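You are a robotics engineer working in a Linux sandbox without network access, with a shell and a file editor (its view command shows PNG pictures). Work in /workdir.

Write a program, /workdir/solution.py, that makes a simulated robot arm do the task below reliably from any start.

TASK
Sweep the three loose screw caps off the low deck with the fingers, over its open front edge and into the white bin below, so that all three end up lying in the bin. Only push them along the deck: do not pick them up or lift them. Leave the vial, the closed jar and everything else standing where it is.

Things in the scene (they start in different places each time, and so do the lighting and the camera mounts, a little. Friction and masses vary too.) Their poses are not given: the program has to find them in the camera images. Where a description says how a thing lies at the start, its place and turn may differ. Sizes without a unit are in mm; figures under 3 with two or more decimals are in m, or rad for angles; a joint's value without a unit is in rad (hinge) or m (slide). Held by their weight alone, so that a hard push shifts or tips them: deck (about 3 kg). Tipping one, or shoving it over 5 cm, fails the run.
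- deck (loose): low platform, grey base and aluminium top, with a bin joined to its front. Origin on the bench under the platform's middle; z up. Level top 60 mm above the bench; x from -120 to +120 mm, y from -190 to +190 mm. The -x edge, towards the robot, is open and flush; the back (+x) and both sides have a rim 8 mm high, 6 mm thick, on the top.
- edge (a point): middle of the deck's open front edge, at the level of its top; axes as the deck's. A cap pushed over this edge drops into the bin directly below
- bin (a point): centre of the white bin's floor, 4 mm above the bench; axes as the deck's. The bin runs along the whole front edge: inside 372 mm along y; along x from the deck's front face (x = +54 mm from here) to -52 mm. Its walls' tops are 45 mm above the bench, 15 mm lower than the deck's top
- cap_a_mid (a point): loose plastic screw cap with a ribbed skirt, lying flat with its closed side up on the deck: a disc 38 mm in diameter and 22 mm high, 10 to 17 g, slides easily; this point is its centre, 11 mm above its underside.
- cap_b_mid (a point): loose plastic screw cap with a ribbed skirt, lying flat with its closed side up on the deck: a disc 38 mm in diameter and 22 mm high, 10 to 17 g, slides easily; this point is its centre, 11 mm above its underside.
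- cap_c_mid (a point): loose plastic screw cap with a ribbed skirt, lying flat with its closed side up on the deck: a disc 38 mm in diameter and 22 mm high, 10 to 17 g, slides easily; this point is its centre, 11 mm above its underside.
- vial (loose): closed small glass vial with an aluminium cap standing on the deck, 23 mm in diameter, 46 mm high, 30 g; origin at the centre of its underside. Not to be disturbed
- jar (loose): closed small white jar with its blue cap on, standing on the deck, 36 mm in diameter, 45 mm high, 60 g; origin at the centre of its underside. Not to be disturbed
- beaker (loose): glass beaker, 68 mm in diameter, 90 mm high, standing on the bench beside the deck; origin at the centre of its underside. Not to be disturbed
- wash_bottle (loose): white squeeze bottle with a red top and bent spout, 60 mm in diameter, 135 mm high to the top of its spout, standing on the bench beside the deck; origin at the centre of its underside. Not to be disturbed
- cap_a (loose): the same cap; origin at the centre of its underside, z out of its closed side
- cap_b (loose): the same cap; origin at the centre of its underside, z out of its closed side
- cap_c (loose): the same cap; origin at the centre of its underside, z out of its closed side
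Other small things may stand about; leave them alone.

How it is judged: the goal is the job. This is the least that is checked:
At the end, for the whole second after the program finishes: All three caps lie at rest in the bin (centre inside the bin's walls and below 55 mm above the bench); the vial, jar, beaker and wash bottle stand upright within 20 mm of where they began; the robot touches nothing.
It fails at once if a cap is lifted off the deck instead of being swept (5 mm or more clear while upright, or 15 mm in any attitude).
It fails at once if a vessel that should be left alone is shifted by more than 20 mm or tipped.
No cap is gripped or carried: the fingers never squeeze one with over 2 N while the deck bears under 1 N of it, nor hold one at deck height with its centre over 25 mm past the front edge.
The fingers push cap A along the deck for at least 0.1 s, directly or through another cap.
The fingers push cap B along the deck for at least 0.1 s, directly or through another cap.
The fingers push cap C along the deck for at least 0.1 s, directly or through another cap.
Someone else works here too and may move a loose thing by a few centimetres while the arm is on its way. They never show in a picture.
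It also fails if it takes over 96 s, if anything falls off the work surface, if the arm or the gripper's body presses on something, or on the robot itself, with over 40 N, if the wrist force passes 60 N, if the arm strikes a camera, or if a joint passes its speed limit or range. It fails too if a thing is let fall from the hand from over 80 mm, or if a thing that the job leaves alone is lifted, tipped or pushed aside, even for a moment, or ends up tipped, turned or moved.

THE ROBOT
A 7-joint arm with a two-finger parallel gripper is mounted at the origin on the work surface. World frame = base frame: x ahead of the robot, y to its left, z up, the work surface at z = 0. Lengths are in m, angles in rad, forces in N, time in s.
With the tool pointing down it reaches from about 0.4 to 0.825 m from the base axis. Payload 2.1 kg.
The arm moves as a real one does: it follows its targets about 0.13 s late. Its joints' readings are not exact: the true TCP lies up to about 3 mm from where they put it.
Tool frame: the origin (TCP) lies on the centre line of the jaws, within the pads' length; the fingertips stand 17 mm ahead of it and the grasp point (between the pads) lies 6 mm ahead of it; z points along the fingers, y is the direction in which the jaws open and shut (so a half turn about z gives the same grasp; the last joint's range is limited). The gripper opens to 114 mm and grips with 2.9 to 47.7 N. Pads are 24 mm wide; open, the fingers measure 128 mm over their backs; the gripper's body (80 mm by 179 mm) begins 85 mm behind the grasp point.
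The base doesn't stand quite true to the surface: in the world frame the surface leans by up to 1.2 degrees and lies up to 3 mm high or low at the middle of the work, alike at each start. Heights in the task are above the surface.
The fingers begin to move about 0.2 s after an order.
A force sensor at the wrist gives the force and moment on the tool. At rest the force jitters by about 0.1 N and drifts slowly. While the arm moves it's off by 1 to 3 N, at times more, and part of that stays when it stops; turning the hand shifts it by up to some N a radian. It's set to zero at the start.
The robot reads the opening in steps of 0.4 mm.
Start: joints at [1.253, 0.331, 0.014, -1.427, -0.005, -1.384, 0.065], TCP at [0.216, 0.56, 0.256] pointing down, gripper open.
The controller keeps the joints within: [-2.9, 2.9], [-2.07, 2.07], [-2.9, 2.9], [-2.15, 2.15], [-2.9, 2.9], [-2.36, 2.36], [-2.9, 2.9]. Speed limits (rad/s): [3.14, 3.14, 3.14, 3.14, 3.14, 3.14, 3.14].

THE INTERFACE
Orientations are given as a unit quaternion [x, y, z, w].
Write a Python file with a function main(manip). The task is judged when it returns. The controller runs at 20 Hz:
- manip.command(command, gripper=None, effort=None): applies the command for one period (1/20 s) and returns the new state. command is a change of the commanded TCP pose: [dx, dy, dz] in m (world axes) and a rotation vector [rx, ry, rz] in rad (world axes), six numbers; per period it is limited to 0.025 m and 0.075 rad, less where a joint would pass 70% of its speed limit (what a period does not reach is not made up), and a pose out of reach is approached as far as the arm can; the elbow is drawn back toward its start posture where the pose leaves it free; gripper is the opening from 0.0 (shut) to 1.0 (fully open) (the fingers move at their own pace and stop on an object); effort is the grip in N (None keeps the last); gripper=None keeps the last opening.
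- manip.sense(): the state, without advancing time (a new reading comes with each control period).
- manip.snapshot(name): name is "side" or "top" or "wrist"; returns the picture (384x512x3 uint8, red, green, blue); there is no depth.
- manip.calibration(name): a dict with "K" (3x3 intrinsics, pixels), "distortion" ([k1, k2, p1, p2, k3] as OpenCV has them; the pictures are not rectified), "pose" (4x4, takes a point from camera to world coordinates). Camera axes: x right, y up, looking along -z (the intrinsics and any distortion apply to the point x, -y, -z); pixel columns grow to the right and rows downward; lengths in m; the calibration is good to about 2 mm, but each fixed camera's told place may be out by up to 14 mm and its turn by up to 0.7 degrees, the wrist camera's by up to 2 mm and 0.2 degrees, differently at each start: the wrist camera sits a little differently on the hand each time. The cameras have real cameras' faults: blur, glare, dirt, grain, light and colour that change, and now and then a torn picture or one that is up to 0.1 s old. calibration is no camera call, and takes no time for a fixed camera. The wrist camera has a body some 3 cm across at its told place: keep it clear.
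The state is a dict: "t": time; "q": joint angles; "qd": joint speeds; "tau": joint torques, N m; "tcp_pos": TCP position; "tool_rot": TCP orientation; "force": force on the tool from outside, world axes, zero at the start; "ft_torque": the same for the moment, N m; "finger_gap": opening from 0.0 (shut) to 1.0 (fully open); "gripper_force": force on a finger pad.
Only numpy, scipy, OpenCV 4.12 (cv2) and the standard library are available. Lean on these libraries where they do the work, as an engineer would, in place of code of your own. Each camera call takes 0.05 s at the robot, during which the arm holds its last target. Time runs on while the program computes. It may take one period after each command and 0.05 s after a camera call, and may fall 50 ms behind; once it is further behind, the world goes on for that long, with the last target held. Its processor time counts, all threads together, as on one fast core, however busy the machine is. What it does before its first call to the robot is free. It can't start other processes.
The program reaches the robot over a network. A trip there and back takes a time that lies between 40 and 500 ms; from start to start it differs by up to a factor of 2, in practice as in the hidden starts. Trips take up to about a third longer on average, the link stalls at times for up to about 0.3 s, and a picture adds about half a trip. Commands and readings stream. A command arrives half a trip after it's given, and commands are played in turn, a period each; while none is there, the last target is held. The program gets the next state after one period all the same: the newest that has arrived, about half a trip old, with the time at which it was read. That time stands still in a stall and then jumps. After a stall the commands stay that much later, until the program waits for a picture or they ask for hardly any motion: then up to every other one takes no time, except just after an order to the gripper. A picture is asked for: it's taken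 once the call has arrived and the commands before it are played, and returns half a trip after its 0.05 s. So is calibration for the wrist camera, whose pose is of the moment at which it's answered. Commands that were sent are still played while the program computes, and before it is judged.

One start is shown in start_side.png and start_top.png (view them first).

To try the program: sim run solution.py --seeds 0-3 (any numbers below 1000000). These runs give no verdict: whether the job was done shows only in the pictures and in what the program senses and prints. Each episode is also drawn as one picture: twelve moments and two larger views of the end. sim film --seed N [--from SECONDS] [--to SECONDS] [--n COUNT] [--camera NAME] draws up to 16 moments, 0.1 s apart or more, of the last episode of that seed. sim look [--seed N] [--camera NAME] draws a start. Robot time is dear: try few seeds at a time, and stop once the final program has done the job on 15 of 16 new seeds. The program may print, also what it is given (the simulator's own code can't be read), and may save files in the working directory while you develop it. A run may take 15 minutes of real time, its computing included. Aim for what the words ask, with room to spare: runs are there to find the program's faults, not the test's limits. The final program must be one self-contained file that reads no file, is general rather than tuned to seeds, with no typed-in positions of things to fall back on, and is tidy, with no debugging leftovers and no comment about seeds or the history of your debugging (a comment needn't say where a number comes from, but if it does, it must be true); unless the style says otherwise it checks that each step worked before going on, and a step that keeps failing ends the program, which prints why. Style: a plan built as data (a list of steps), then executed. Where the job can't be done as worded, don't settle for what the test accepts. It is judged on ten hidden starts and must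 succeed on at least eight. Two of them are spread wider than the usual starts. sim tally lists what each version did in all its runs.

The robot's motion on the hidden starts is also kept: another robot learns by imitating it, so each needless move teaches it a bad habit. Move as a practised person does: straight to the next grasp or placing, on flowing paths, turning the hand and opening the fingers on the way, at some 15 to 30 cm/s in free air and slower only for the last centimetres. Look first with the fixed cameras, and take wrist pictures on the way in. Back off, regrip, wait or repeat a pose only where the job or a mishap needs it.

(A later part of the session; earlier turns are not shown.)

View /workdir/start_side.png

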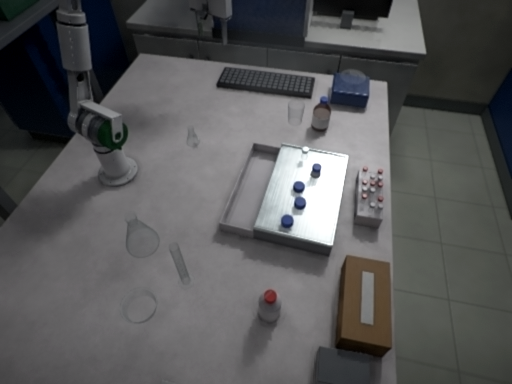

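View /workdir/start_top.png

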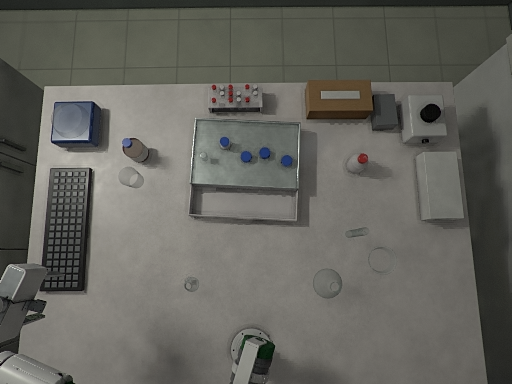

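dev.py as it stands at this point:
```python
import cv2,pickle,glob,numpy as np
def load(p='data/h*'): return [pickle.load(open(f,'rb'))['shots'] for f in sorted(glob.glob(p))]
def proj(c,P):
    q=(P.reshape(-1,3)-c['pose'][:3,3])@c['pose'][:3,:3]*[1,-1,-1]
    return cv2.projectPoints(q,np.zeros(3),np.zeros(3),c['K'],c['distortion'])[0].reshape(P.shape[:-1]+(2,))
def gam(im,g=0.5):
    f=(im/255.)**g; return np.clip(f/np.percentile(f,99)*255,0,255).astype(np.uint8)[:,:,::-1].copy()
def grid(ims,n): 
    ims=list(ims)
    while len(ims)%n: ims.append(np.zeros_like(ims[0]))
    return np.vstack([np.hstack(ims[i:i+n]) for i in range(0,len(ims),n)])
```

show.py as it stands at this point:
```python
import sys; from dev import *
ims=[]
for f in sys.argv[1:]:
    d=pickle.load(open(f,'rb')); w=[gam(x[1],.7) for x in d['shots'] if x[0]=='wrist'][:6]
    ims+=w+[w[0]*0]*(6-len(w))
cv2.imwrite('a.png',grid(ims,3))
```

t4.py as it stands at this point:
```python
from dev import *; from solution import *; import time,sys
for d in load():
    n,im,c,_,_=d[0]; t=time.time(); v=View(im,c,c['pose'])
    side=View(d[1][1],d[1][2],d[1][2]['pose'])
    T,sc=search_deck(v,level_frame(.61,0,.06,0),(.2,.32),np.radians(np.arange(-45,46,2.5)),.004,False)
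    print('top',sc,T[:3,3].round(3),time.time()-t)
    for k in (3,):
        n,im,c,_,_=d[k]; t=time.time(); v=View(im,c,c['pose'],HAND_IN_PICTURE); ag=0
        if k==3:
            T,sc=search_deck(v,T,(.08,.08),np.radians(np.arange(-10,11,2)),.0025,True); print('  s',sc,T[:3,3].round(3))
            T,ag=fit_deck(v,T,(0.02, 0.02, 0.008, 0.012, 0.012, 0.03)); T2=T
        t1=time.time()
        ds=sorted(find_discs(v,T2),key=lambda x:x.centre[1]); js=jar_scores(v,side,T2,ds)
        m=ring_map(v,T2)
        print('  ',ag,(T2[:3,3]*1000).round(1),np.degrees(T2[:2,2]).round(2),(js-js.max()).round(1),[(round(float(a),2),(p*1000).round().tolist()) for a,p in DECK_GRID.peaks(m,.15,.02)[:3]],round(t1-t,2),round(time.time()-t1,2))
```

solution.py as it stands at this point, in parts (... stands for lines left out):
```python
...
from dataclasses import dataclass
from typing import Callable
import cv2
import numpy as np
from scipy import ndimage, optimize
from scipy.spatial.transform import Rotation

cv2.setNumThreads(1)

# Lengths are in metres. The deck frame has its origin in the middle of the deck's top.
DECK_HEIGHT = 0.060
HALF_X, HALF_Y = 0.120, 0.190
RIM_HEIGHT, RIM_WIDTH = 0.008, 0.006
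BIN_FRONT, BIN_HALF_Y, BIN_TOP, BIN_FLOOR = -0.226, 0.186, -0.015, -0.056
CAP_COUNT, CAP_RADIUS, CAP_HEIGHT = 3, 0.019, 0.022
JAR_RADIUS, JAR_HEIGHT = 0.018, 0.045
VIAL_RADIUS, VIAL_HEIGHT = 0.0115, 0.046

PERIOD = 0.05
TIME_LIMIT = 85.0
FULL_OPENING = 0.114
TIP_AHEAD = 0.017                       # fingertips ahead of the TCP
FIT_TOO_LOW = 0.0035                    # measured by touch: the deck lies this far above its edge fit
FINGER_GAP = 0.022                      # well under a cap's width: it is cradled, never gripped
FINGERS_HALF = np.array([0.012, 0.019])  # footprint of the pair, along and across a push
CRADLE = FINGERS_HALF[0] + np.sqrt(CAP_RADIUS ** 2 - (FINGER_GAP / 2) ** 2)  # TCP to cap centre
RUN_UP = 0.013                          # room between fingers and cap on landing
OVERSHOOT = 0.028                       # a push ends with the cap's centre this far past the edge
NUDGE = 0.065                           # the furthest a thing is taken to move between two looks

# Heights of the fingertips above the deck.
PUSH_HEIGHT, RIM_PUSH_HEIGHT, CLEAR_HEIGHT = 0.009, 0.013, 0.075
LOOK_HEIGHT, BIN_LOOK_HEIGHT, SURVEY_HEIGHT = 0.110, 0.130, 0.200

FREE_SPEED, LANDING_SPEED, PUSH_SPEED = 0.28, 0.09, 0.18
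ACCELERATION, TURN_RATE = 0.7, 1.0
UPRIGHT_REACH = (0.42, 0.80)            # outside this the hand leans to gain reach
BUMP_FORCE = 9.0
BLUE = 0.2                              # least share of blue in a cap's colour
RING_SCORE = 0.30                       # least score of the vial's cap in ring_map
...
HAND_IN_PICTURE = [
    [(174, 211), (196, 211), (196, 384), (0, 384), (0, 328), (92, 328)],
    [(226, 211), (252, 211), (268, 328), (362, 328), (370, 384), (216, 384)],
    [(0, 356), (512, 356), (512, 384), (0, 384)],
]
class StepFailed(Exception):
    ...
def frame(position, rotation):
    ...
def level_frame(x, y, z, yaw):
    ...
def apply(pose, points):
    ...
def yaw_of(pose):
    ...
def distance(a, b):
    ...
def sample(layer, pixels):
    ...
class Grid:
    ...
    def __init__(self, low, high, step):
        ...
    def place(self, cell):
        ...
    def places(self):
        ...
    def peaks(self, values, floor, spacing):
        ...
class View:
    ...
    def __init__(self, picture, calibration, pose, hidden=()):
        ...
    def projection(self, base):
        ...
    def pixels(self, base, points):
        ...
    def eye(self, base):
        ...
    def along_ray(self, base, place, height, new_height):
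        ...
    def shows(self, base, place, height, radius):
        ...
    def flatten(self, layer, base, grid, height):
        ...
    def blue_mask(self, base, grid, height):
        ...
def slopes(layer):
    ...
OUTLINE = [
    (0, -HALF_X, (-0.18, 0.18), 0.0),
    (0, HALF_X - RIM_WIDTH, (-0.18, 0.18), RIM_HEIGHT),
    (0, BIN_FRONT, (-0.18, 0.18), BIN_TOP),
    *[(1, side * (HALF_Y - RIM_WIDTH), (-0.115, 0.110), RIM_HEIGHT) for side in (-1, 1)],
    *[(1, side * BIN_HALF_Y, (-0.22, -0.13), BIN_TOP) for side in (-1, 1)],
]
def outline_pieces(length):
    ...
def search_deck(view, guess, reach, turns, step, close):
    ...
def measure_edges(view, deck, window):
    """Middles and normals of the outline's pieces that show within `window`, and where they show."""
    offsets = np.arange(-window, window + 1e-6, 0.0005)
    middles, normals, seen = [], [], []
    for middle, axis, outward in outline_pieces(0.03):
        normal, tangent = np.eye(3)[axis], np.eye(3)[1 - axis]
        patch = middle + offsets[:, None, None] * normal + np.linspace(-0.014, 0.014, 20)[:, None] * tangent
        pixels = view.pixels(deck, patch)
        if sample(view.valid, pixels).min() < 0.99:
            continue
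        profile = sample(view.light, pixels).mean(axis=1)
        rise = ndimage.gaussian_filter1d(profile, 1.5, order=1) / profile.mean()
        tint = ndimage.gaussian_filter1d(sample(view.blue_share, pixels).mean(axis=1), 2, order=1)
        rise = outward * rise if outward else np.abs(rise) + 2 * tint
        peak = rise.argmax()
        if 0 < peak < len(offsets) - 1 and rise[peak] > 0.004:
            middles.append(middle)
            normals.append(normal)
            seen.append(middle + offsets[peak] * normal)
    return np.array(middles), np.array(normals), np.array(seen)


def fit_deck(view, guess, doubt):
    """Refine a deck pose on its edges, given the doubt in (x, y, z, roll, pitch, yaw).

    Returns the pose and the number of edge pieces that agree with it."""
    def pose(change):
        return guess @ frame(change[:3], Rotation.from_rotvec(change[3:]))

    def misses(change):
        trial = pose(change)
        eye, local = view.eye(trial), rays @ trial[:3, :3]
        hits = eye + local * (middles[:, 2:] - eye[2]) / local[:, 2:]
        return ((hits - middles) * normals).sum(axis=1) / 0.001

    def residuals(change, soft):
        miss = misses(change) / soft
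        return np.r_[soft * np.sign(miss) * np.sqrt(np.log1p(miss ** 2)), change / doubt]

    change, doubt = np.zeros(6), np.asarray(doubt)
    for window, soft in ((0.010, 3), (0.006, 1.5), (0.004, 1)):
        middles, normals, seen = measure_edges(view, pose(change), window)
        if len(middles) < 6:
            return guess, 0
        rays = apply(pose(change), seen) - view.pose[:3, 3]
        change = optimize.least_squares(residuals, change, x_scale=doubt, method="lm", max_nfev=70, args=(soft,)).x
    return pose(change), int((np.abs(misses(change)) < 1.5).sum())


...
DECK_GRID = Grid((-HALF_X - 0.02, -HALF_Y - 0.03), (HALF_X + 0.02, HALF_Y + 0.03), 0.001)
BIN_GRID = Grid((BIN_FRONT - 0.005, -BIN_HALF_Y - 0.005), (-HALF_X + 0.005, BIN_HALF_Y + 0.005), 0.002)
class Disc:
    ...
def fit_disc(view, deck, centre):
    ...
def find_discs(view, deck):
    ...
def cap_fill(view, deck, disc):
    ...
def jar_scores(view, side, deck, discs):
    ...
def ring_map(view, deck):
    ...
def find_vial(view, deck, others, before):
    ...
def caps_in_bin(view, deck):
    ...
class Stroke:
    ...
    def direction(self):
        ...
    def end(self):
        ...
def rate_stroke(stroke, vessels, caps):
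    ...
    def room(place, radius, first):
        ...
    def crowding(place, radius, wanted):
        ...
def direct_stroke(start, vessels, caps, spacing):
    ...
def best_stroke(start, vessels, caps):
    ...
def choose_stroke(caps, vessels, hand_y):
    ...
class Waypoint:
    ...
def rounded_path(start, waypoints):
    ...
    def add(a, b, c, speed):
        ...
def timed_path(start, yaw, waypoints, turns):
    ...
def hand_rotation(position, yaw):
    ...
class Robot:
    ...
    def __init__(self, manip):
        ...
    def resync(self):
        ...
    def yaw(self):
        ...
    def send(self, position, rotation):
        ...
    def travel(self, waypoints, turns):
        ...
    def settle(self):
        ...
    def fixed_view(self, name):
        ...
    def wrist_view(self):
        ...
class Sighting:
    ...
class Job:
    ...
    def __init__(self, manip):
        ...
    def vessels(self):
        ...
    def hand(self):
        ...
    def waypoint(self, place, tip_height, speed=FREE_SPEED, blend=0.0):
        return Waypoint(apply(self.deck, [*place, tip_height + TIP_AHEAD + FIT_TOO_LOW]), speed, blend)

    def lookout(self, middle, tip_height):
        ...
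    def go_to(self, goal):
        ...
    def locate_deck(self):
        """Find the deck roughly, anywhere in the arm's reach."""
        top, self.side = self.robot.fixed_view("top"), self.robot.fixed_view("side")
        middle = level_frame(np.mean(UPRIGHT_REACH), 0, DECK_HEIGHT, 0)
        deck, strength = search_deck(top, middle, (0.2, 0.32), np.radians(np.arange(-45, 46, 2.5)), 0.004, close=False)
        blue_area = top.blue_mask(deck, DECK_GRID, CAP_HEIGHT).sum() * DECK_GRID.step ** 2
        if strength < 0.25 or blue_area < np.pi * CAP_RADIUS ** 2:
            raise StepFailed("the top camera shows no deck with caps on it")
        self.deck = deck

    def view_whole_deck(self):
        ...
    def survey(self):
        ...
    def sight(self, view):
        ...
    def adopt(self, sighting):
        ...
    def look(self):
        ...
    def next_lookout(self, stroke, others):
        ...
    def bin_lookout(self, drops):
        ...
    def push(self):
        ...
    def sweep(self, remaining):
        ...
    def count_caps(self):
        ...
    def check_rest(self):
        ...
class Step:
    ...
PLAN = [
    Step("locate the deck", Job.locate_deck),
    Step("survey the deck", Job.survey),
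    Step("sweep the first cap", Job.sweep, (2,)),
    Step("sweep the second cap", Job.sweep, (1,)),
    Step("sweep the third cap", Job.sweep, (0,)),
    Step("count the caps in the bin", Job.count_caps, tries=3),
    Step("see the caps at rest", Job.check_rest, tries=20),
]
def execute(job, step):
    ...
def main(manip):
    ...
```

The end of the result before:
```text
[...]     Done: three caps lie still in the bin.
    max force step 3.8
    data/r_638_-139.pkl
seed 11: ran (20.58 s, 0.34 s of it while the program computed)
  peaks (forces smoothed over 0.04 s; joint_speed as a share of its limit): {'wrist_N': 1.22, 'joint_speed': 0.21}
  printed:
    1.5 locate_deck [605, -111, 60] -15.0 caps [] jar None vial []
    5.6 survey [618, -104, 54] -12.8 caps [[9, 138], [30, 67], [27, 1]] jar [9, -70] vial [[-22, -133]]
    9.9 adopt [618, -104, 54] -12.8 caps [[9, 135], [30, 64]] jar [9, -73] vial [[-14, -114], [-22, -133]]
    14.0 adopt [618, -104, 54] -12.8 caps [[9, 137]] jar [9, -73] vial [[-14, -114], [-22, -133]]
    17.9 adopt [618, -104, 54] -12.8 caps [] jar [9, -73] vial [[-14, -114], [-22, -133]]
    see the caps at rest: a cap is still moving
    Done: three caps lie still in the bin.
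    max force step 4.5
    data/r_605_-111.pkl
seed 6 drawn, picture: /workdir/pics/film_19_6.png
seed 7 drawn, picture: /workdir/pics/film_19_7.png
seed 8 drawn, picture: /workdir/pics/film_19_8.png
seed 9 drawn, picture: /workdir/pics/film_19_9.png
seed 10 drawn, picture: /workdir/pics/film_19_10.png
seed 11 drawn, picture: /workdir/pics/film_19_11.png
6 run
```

```bash
cd /workdir; cat > show.py <<'E'
import sys; from dev import *; from solution import *
def views(f):
    d=pickle.load(open(f,'rb')); s0=d['shots'][0][2]
    P=lambda s: frame(s['tcp_pos'],Rotation.from_quat(s['tool_rot']))
    mount=np.linalg.inv(P(s0))@d['cal']['wrist']['pose']; out=[]
    for n,im,s,sc in d['shots']:
        out.append((n,im,View(im,d['cal'][n],P(s)@mount,HAND_IN_PICTURE) if n=='wrist' else View(im,d['cal'][n],d['cal'][n]['pose']),sc))
    return out
def draw(im,v,T,col=(0,0,255)):
    for ax,pl,(a,b),h in OUTLINE:
        p=np.array([[a,pl,h],[b,pl,h]]) if ax else np.array([[pl,a,h],[pl,b,h]])
        u=np.int32(v.pixels(T,p)*16); cv2.line(im,tuple(map(int,u[0])),tuple(map(int,u[1])),col,1,cv2.LINE_AA,4)
if __name__=='__main__':
  ims=[]
  for f in sys.argv[1:]:
    w=[]
    for n,im,v,sc in views(f):
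        if n!='wrist': continue
        o=gam(im,.7)
        if sc:
            draw(o,v,sc['deck'])
            for L,h,col in ((sc['caps'],.022,(0,255,0)),([sc['jar']] if sc['jar'] is not None else [],.045,(0,0,255)),(sc['vial'],.046,(255,0,255))):
                for p in L: cv2.circle(o,tuple(map(int,v.pixels(sc['deck'],np.array([*p,h])))),3,col,-1)
        w.append(o)
    w=w[:6]; ims+=w+[w[0]*0]*(6-len(w))
  cv2.imwrite('a.png',grid(ims,3))
E
python3 show.py data/r_658_90.pkl data/r_605_-111.pkl
```

View /workdir/a.png

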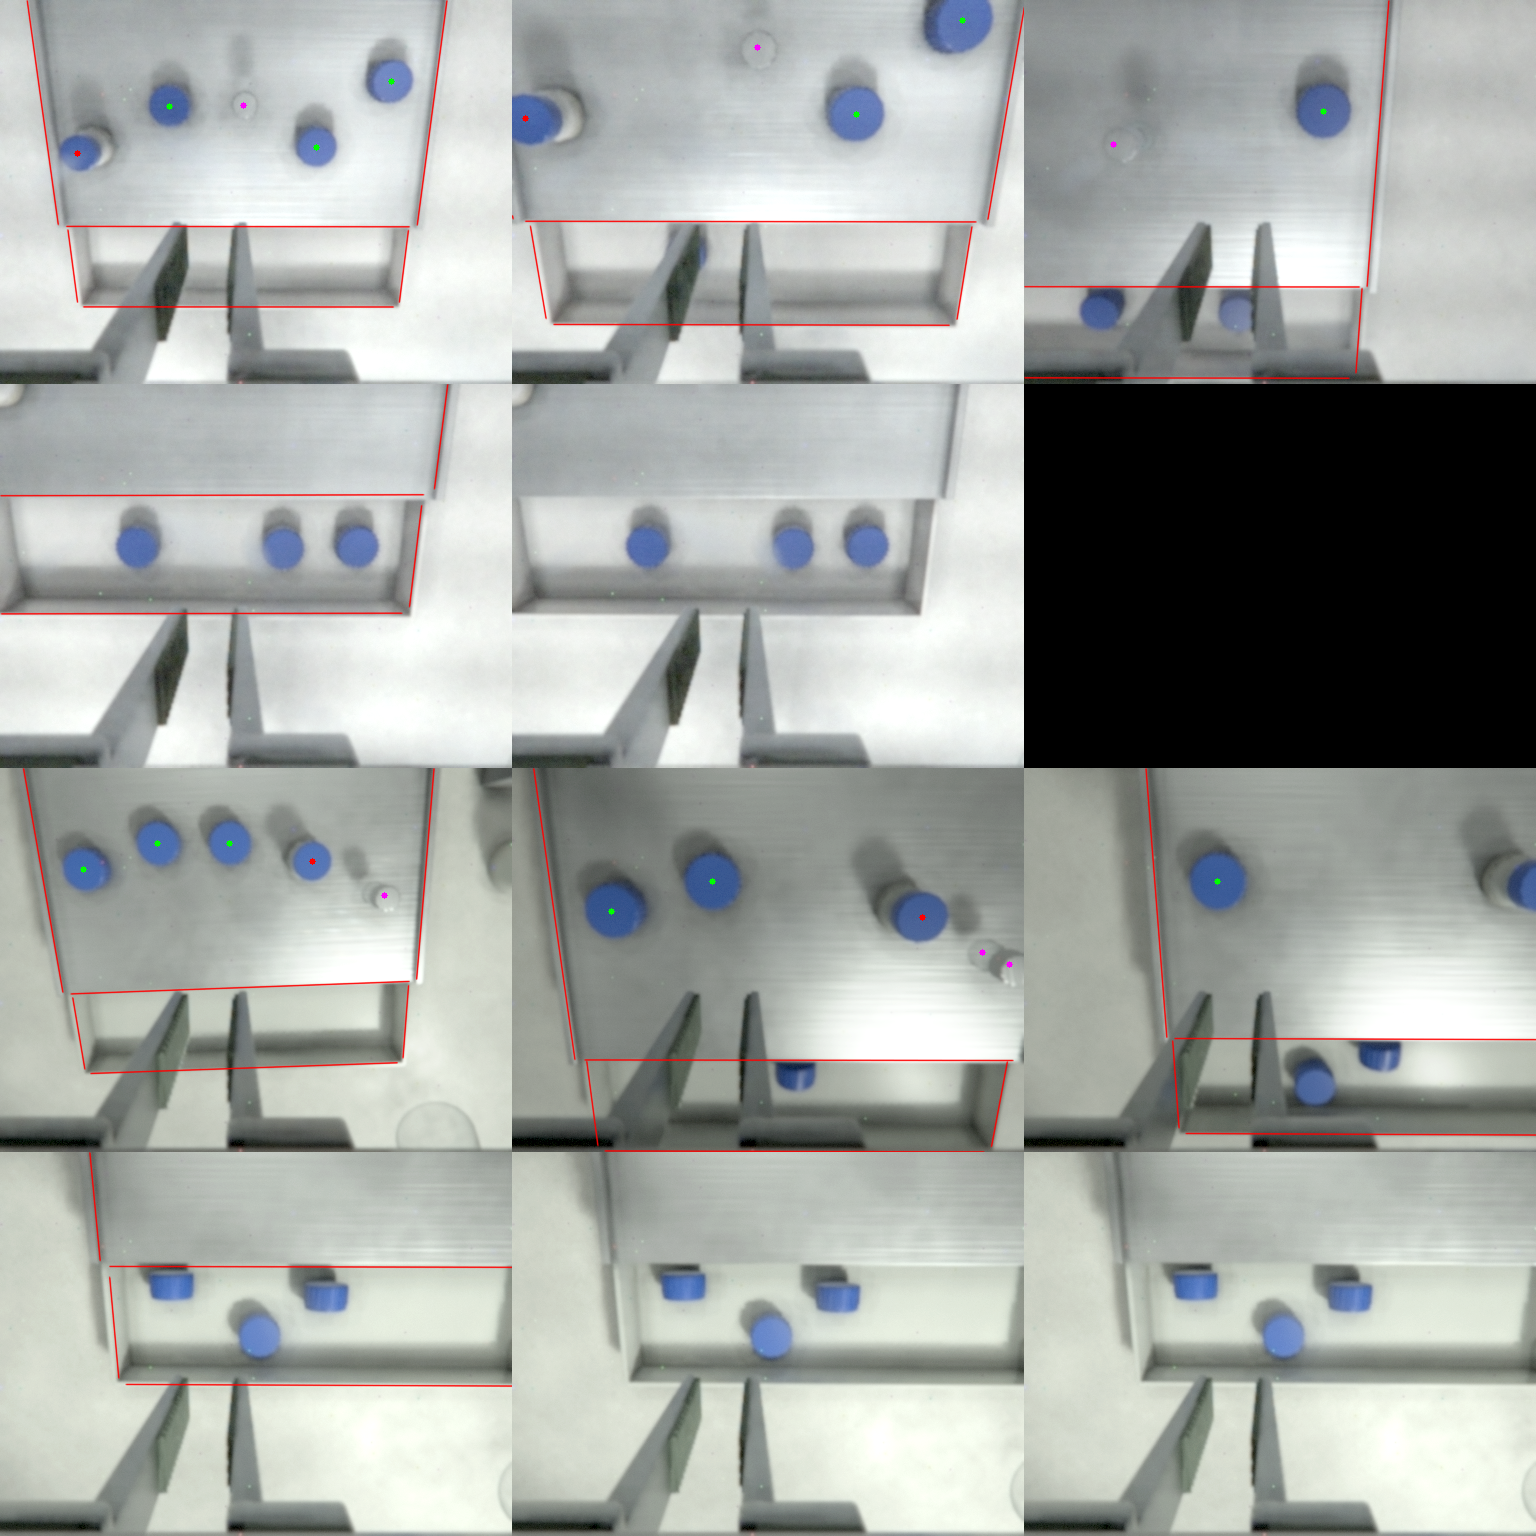

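```bash
cd /workdir; python3 - <<'E'
s=open('solution.py').read()
def rep(a,b):
    global s
    assert s.count(a)==1,a
    s=s.replace(a,b)
rep('''        rise = outward * rise if outward else np.abs(rise) + 2 * tint
        peak = rise.argmax()
''','''        rise = outward * rise if outward else np.abs(rise) + 2 * tint
        likeness = rise.copy()
        if middle[2] == RIM_HEIGHT:  # unlike a rim's outer edge, its inner one follows a dark wall
            likeness -= ndimage.shift(rise, outward * wall, order=0)
        peak = wall + likeness[wall:-wall].argmax()
        peak += rise[peak - 2:peak + 3].argmax() - 2
''')
rep("if 0 < peak < len(offsets) - 1 and","if wall < peak < len(offsets) - wall - 1 and")
rep('''    offsets = np.arange(-window, window + 1e-6, 0.0005)
''','''    step, wall = 0.0005, 9  # a rim's inner wall looks about nine steps wide
    offsets = np.arange(-round(window / step) - wall, round(window / step) + wall + 1) * step
''')
rep("FIT_TOO_LOW = 0.0035                    # measured by touch: the deck lies this far above its edge fit\n","")
rep("[*place, tip_height + TIP_AHEAD + FIT_TOO_LOW]), speed, blend)","[*place, tip_height + TIP_AHEAD + rise]), speed, blend)")
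rep('''        return Waypoint(apply(self.deck''','''        rise = np.clip(self.deck[2, 3] + FIT_TOO_LOW, *DECK_LEVELS) - self.deck[2, 3]
        return Waypoint(apply(self.deck''')
rep('''# Heights of the fingertips''','''# Calibrated by touching the deck: how far its top lies above the edge fit, and the believable
# range of its height in the robot's frame.
FIT_TOO_LOW, DECK_LEVELS = 0.0035, (0.054, 0.060)

# Heights of the fingertips''')
open('solution.py','w').write(s)
E
cat > t6.py <<'E'
from show import *
for f in sorted(glob.glob(sys.argv[1] if len(sys.argv)>1 else 'data/r_*')):
    V=views(f); top,side,v=V[0][2],V[1][2],V[2][2]
    T0,s0=search_deck(top,level_frame(.61,0,.06,0),(.2,.32),np.radians(np.arange(-45,46,2.5)),.004,False)
    T,sc=search_deck(v,T0,(.08,.08),np.radians(np.arange(-10,11,2)),.0025,True)
    T,ag=fit_deck(v,T,(0.02, 0.02, 0.008, 0.012, 0.012, 0.03))
    ds=sorted(find_discs(v,T),key=lambda x:x.centre[1]); js=jar_scores(v,side,T,ds)
    m=ring_map(v,T); pl=DECK_GRID.places()
    for d in ds: m[distance(pl,d.centre)<.03]=0
    n,l,st,ce=cv2.connectedComponentsWithStats(top.blue_mask(T0,DECK_GRID,.022)); ce=DECK_GRID.place(ce[1:,::-1])[st[1:,4]>200]
    sh=[((d.centre-ce[distance(ce,d.centre).argmin()])*1000).round().astype(int).tolist() for d in ds]
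    print(f[7:-4],'%.2f'%s0,ag,(T[:3,3]*1000).round(1),np.degrees(T[:2,2]).round(1),'jar margin %.1f'%np.diff(np.sort(js))[-1],'ring',[round(float(a),2) for a,p in DECK_GRID.peaks(m,.1,.02)[:2]],sh)
E
python3 t6.py; python3 t4.py | grep -v -e top -e ' s '
```

```text
564_108 0.66 31 [569.3 119.   51.5] [-0.3 -0. ] jar margin 7.2 ring [0.37, 0.25] [[6, -10], [7, -8], [7, -7], [-1, -6]]
568_-138 0.72 29 [ 568.6 -124.    55.2] [-0.3 -0.4] jar margin 5.7 ring [0.58, 0.27] [[-1, -2], [-8, 2], [-1, -2], [-1, -1]]
593_147 0.78 28 [573.5 160.   53. ] [-0.2 -0.4] jar margin 8.9 ring [0.53, 0.23] [[21, -3], [15, -10], [22, -2], [22, -1]]
605_-111 0.67 33 [ 618.5 -103.6   53.6] [-0.3  0.3] jar margin 8.0 ring [0.49, 0.34] [[-6, -8], [4, -5], [6, -5], [9, -3]]
629_11 0.72 33 [630.1  20.3  54.1] [-0.4  0.7] jar margin 9.8 ring [0.44, 0.28] [[-2, 4], [0, 4], [1, 3], [-8, 11]]
630_-90 0.62 30 [627.9 -87.3  54.5] [-0.4  0.1] jar margin 9.3 ring [0.57, 0.33] [[-9, -5], [-9, -5], [-9, -5], [-20, 6]]
638_-139 0.65 32 [ 638.6 -134.2   53.2] [-0.5 -0.4] jar margin 6.3 ring [0.61, 0.28] [[5, -4], [-6, -1], [4, -3], [4, -2]]
658_90 0.65 30 [661.6  92.2  54.4] [-0.1 -0. ] jar margin 8.5 ring [0.52, 0.27] [[3, 4], [2, 3], [1, 5], [-12, 8]]
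   30 [569.  160.4  51.6] [-0.18  0.  ] [ 0.  -9.1 -8.2 -3.4] [(0.47, [3.0, 66.0]), (0.27, [-25.0, -124.0]), (0.25, [15.0, 38.0])] 0.12 0.05
   32 [ 567.3 -124.3   55. ] [-0.4  -0.36] [-8.3  0.  -6.6 -5.8] [(0.56, [-16.0, -67.0]), (0.31, [-33.0, -91.0]), (0.28, [-19.0, 109.0])] 0.12 0.05
   27 [568.3 119.   52.2] [-0.08  0.44] [-7.6 -7.2 -9.5  0. ] [(0.44, [-4.0, 137.0]), (0.28, [16.0, 58.0]), (0.28, [45.0, 9.0])] 0.1 0.04
   22 [581.9  70.7  63.6] [0.01 0.  ] [-9.6 -9.5  0.  -5.4] [(0.53, [0.0, -127.0]), (0.24, [-89.0, -168.0]), (0.24, [-4.0, 112.0])] 0.11 0.04
   28 [656.4   1.9  54.4] [-0.09 -0.42] [ 0.  -8.3 -9.7 -6.7] [(0.47, [13.0, 69.0]), (0.23, [-13.0, -123.0]), (0.2, [19.0, -23.0])] 0.1 0.04
   34 [612.  -82.2  55.1] [-0.41 -0.12] [-10.3   0.   -8.6  -7.9] [(0.54, [18.0, -135.0]), (0.26, [52.0, 148.0]), (0.24, [25.0, -116.0])] 0.11 0.04
```

```bash
cd /workdir; python3 - <<'E'
s=open('solution.py').read()
def rep(a,b):
    global s
    assert s.count(a)==1,a
    s=s.replace(a,b)
rep("((0.010, 3), (0.006, 1.5), (0.004, 1))","((0.014, 3), (0.007, 1.5), (0.004, 1))")
rep("0, DECK_HEIGHT, 0)","0, np.mean(DECK_LEVELS) - FIT_TOO_LOW, 0)")
rep("DECK_HEIGHT = 0.060\n","")
open('solution.py','w').write(s)
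E
cat > t7.py <<'E'
from show import *
rng=np.random.default_rng(0)
S=[(d[0][1],d[0][2],d[1][1],d[1][2],d[3][1],d[3][2],d[3][2]['pose']) for d in load()]
for f in sorted(glob.glob('data/r_*')):
    V=views(f); c=pickle.load(open(f,'rb'))['cal']; S.append((V[0][1],c['top'],V[1][1],c['side'],V[2][1],c['wrist'],V[2][2].pose))
def deg(im,k):
    if k==0: return im
    f=im*rng.uniform(.6,1.3)*rng.uniform(.9,1.1,3)
    f=cv2.GaussianBlur(f,(0,0),rng.uniform(.3,1.1))+rng.normal(0,rng.uniform(0,2.5),f.shape)
    return np.uint8(f.clip(0,255))
for ti,tc,si,sc,wi,wc,wp in S:
    out=[];ref=None
    for k in range(10):
        top=View(deg(ti,k),tc,tc['pose']); side=View(deg(si,k),sc,sc['pose']); v=View(deg(wi,k),wc,wp,HAND_IN_PICTURE)
        T0,s0=search_deck(top,level_frame(.61,0,.0535,0),(.2,.32),np.radians(np.arange(-45,46,2.5)),.004,False)
        if k: T0=T0@level_frame(*rng.uniform(-.03,.03,2),0,rng.uniform(-.08,.08))
        T,_=search_deck(v,T0,(.08,.08),np.radians(np.arange(-10,11,2)),.0025,True)
        T,ag=fit_deck(v,T,(0.02, 0.02, 0.008, 0.012, 0.012, 0.03))
        ds=sorted(find_discs(v,T),key=lambda x:x.centre[1]); js=jar_scores(v,side,T,ds)
        vi=find_vial(v,T,[d.centre for d in ds],[])
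        if ref is None: ref=(T,js.argmax(),vi[0])
        out.append([*(T-ref[0])[:3,3]*1000,ag,len(ds),js.argmax()!=ref[1],np.diff(np.sort(js))[-1],len(vi),min([distance(x,ref[2])*1000 for x in vi]+[99])])
    o=np.array(out); print((ref[0][:3,3]*1000).round(1),'err',np.abs(o[:,:3]).max(0).round(1),'agree',o[:,3].min(),'discs',set(o[:,4].tolist()),'wrongjar',o[:,5].sum(),'margin %.1f'%o[:,6].min(),'vials',o[:,7].astype(int),o[:,8].max().round())
E
python3 t7.py
```

```text
[568.9 160.4  51.6] err [0.2 0.2 0.2] agree 29.0 discs {4.0} wrongjar 0.0 margin 1.3 vials [1 1 1 1 1 1 1 1 1 1] 1.0
[ 567.2 -124.4   55. ] err [0.1 0.4 0.2] agree 32.0 discs {4.0} wrongjar 0.0 margin 5.2 vials [1 1 1 1 1 1 1 1 1 1] 1.0
[568.3 118.7  52.1] err [0.2 0.5 0.3] agree 26.0 discs {4.0} wrongjar 0.0 margin 7.0 vials [1 1 1 1 1 1 1 1 1 1] 1.0
[578.3  75.3  53.1] err [0.1 0.4 0.3] agree 29.0 discs {4.0} wrongjar 0.0 margin 5.1 vials [1 1 1 1 1 1 1 1 1 1] 1.0
[656.4   2.1  54.3] err [0.5 0.3 0.2] agree 27.0 discs {4.0} wrongjar 0.0 margin 5.8 vials [1 1 1 1 1 1 1 1 1 1] 1.0
[612.1 -82.2  55.1] err [0.2 0.4 0.3] agree 31.0 discs {4.0} wrongjar 0.0 margin 7.5 vials [1 1 1 1 1 1 1 1 1 1] 0.0
[569.3 119.   51.4] err [0.4 0.2 0.3] agree 30.0 discs {4.0} wrongjar 0.0 margin 7.0 vials [1 1 1 1 1 1 1 1 1 1] 1.0
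[ 568.6 -124.    55.1] err [0.1 0.3 0.1] agree 29.0 discs {4.0} wrongjar 0.0 margin 5.3 vials [1 1 1 1 1 1 1 1 1 1] 1.0
[574.1 160.   53.1] err [1.9 0.5 0.2] agree 25.0 discs {4.0} wrongjar 0.0 margin 8.8 vials [1 1 1 1 1 1 1 1 1 1] 2.0
[ 618.2 -103.4   53.4] err [0.5 0.2 0.2] agree 30.0 discs {4.0} wrongjar 0.0 margin 7.7 vials [1 1 1 1 1 1 1 1 1 1] 1.0
[630.1  20.3  53.9] err [0.3 0.3 0.2] agree 31.0 discs {4.0} wrongjar 0.0 margin 9.1 vials [1 1 1 1 1 1 1 1 1 1] 1.0
[628.  -87.7  54.4] err [0.7 0.5 0.5] agree 29.0 discs {4.0} wrongjar 0.0 margin 7.2 vials [1 1 1 1 1 1 1 1 1 1] 1.0
[ 638.6 -134.3   53. ] err [0.4 0.2 0.1] agree 31.0 discs {4.0} wrongjar 0.0 margin 5.9 vials [1 1 1 1 1 1 1 1 1 1] 1.0
[661.6  92.1  54.4] err [0.3 0.1 0.1] agree 30.0 discs {4.0} wrongjar 0.0 margin 8.2 vials [1 1 1 1 1 1 1 1 1 1] 1.0
```

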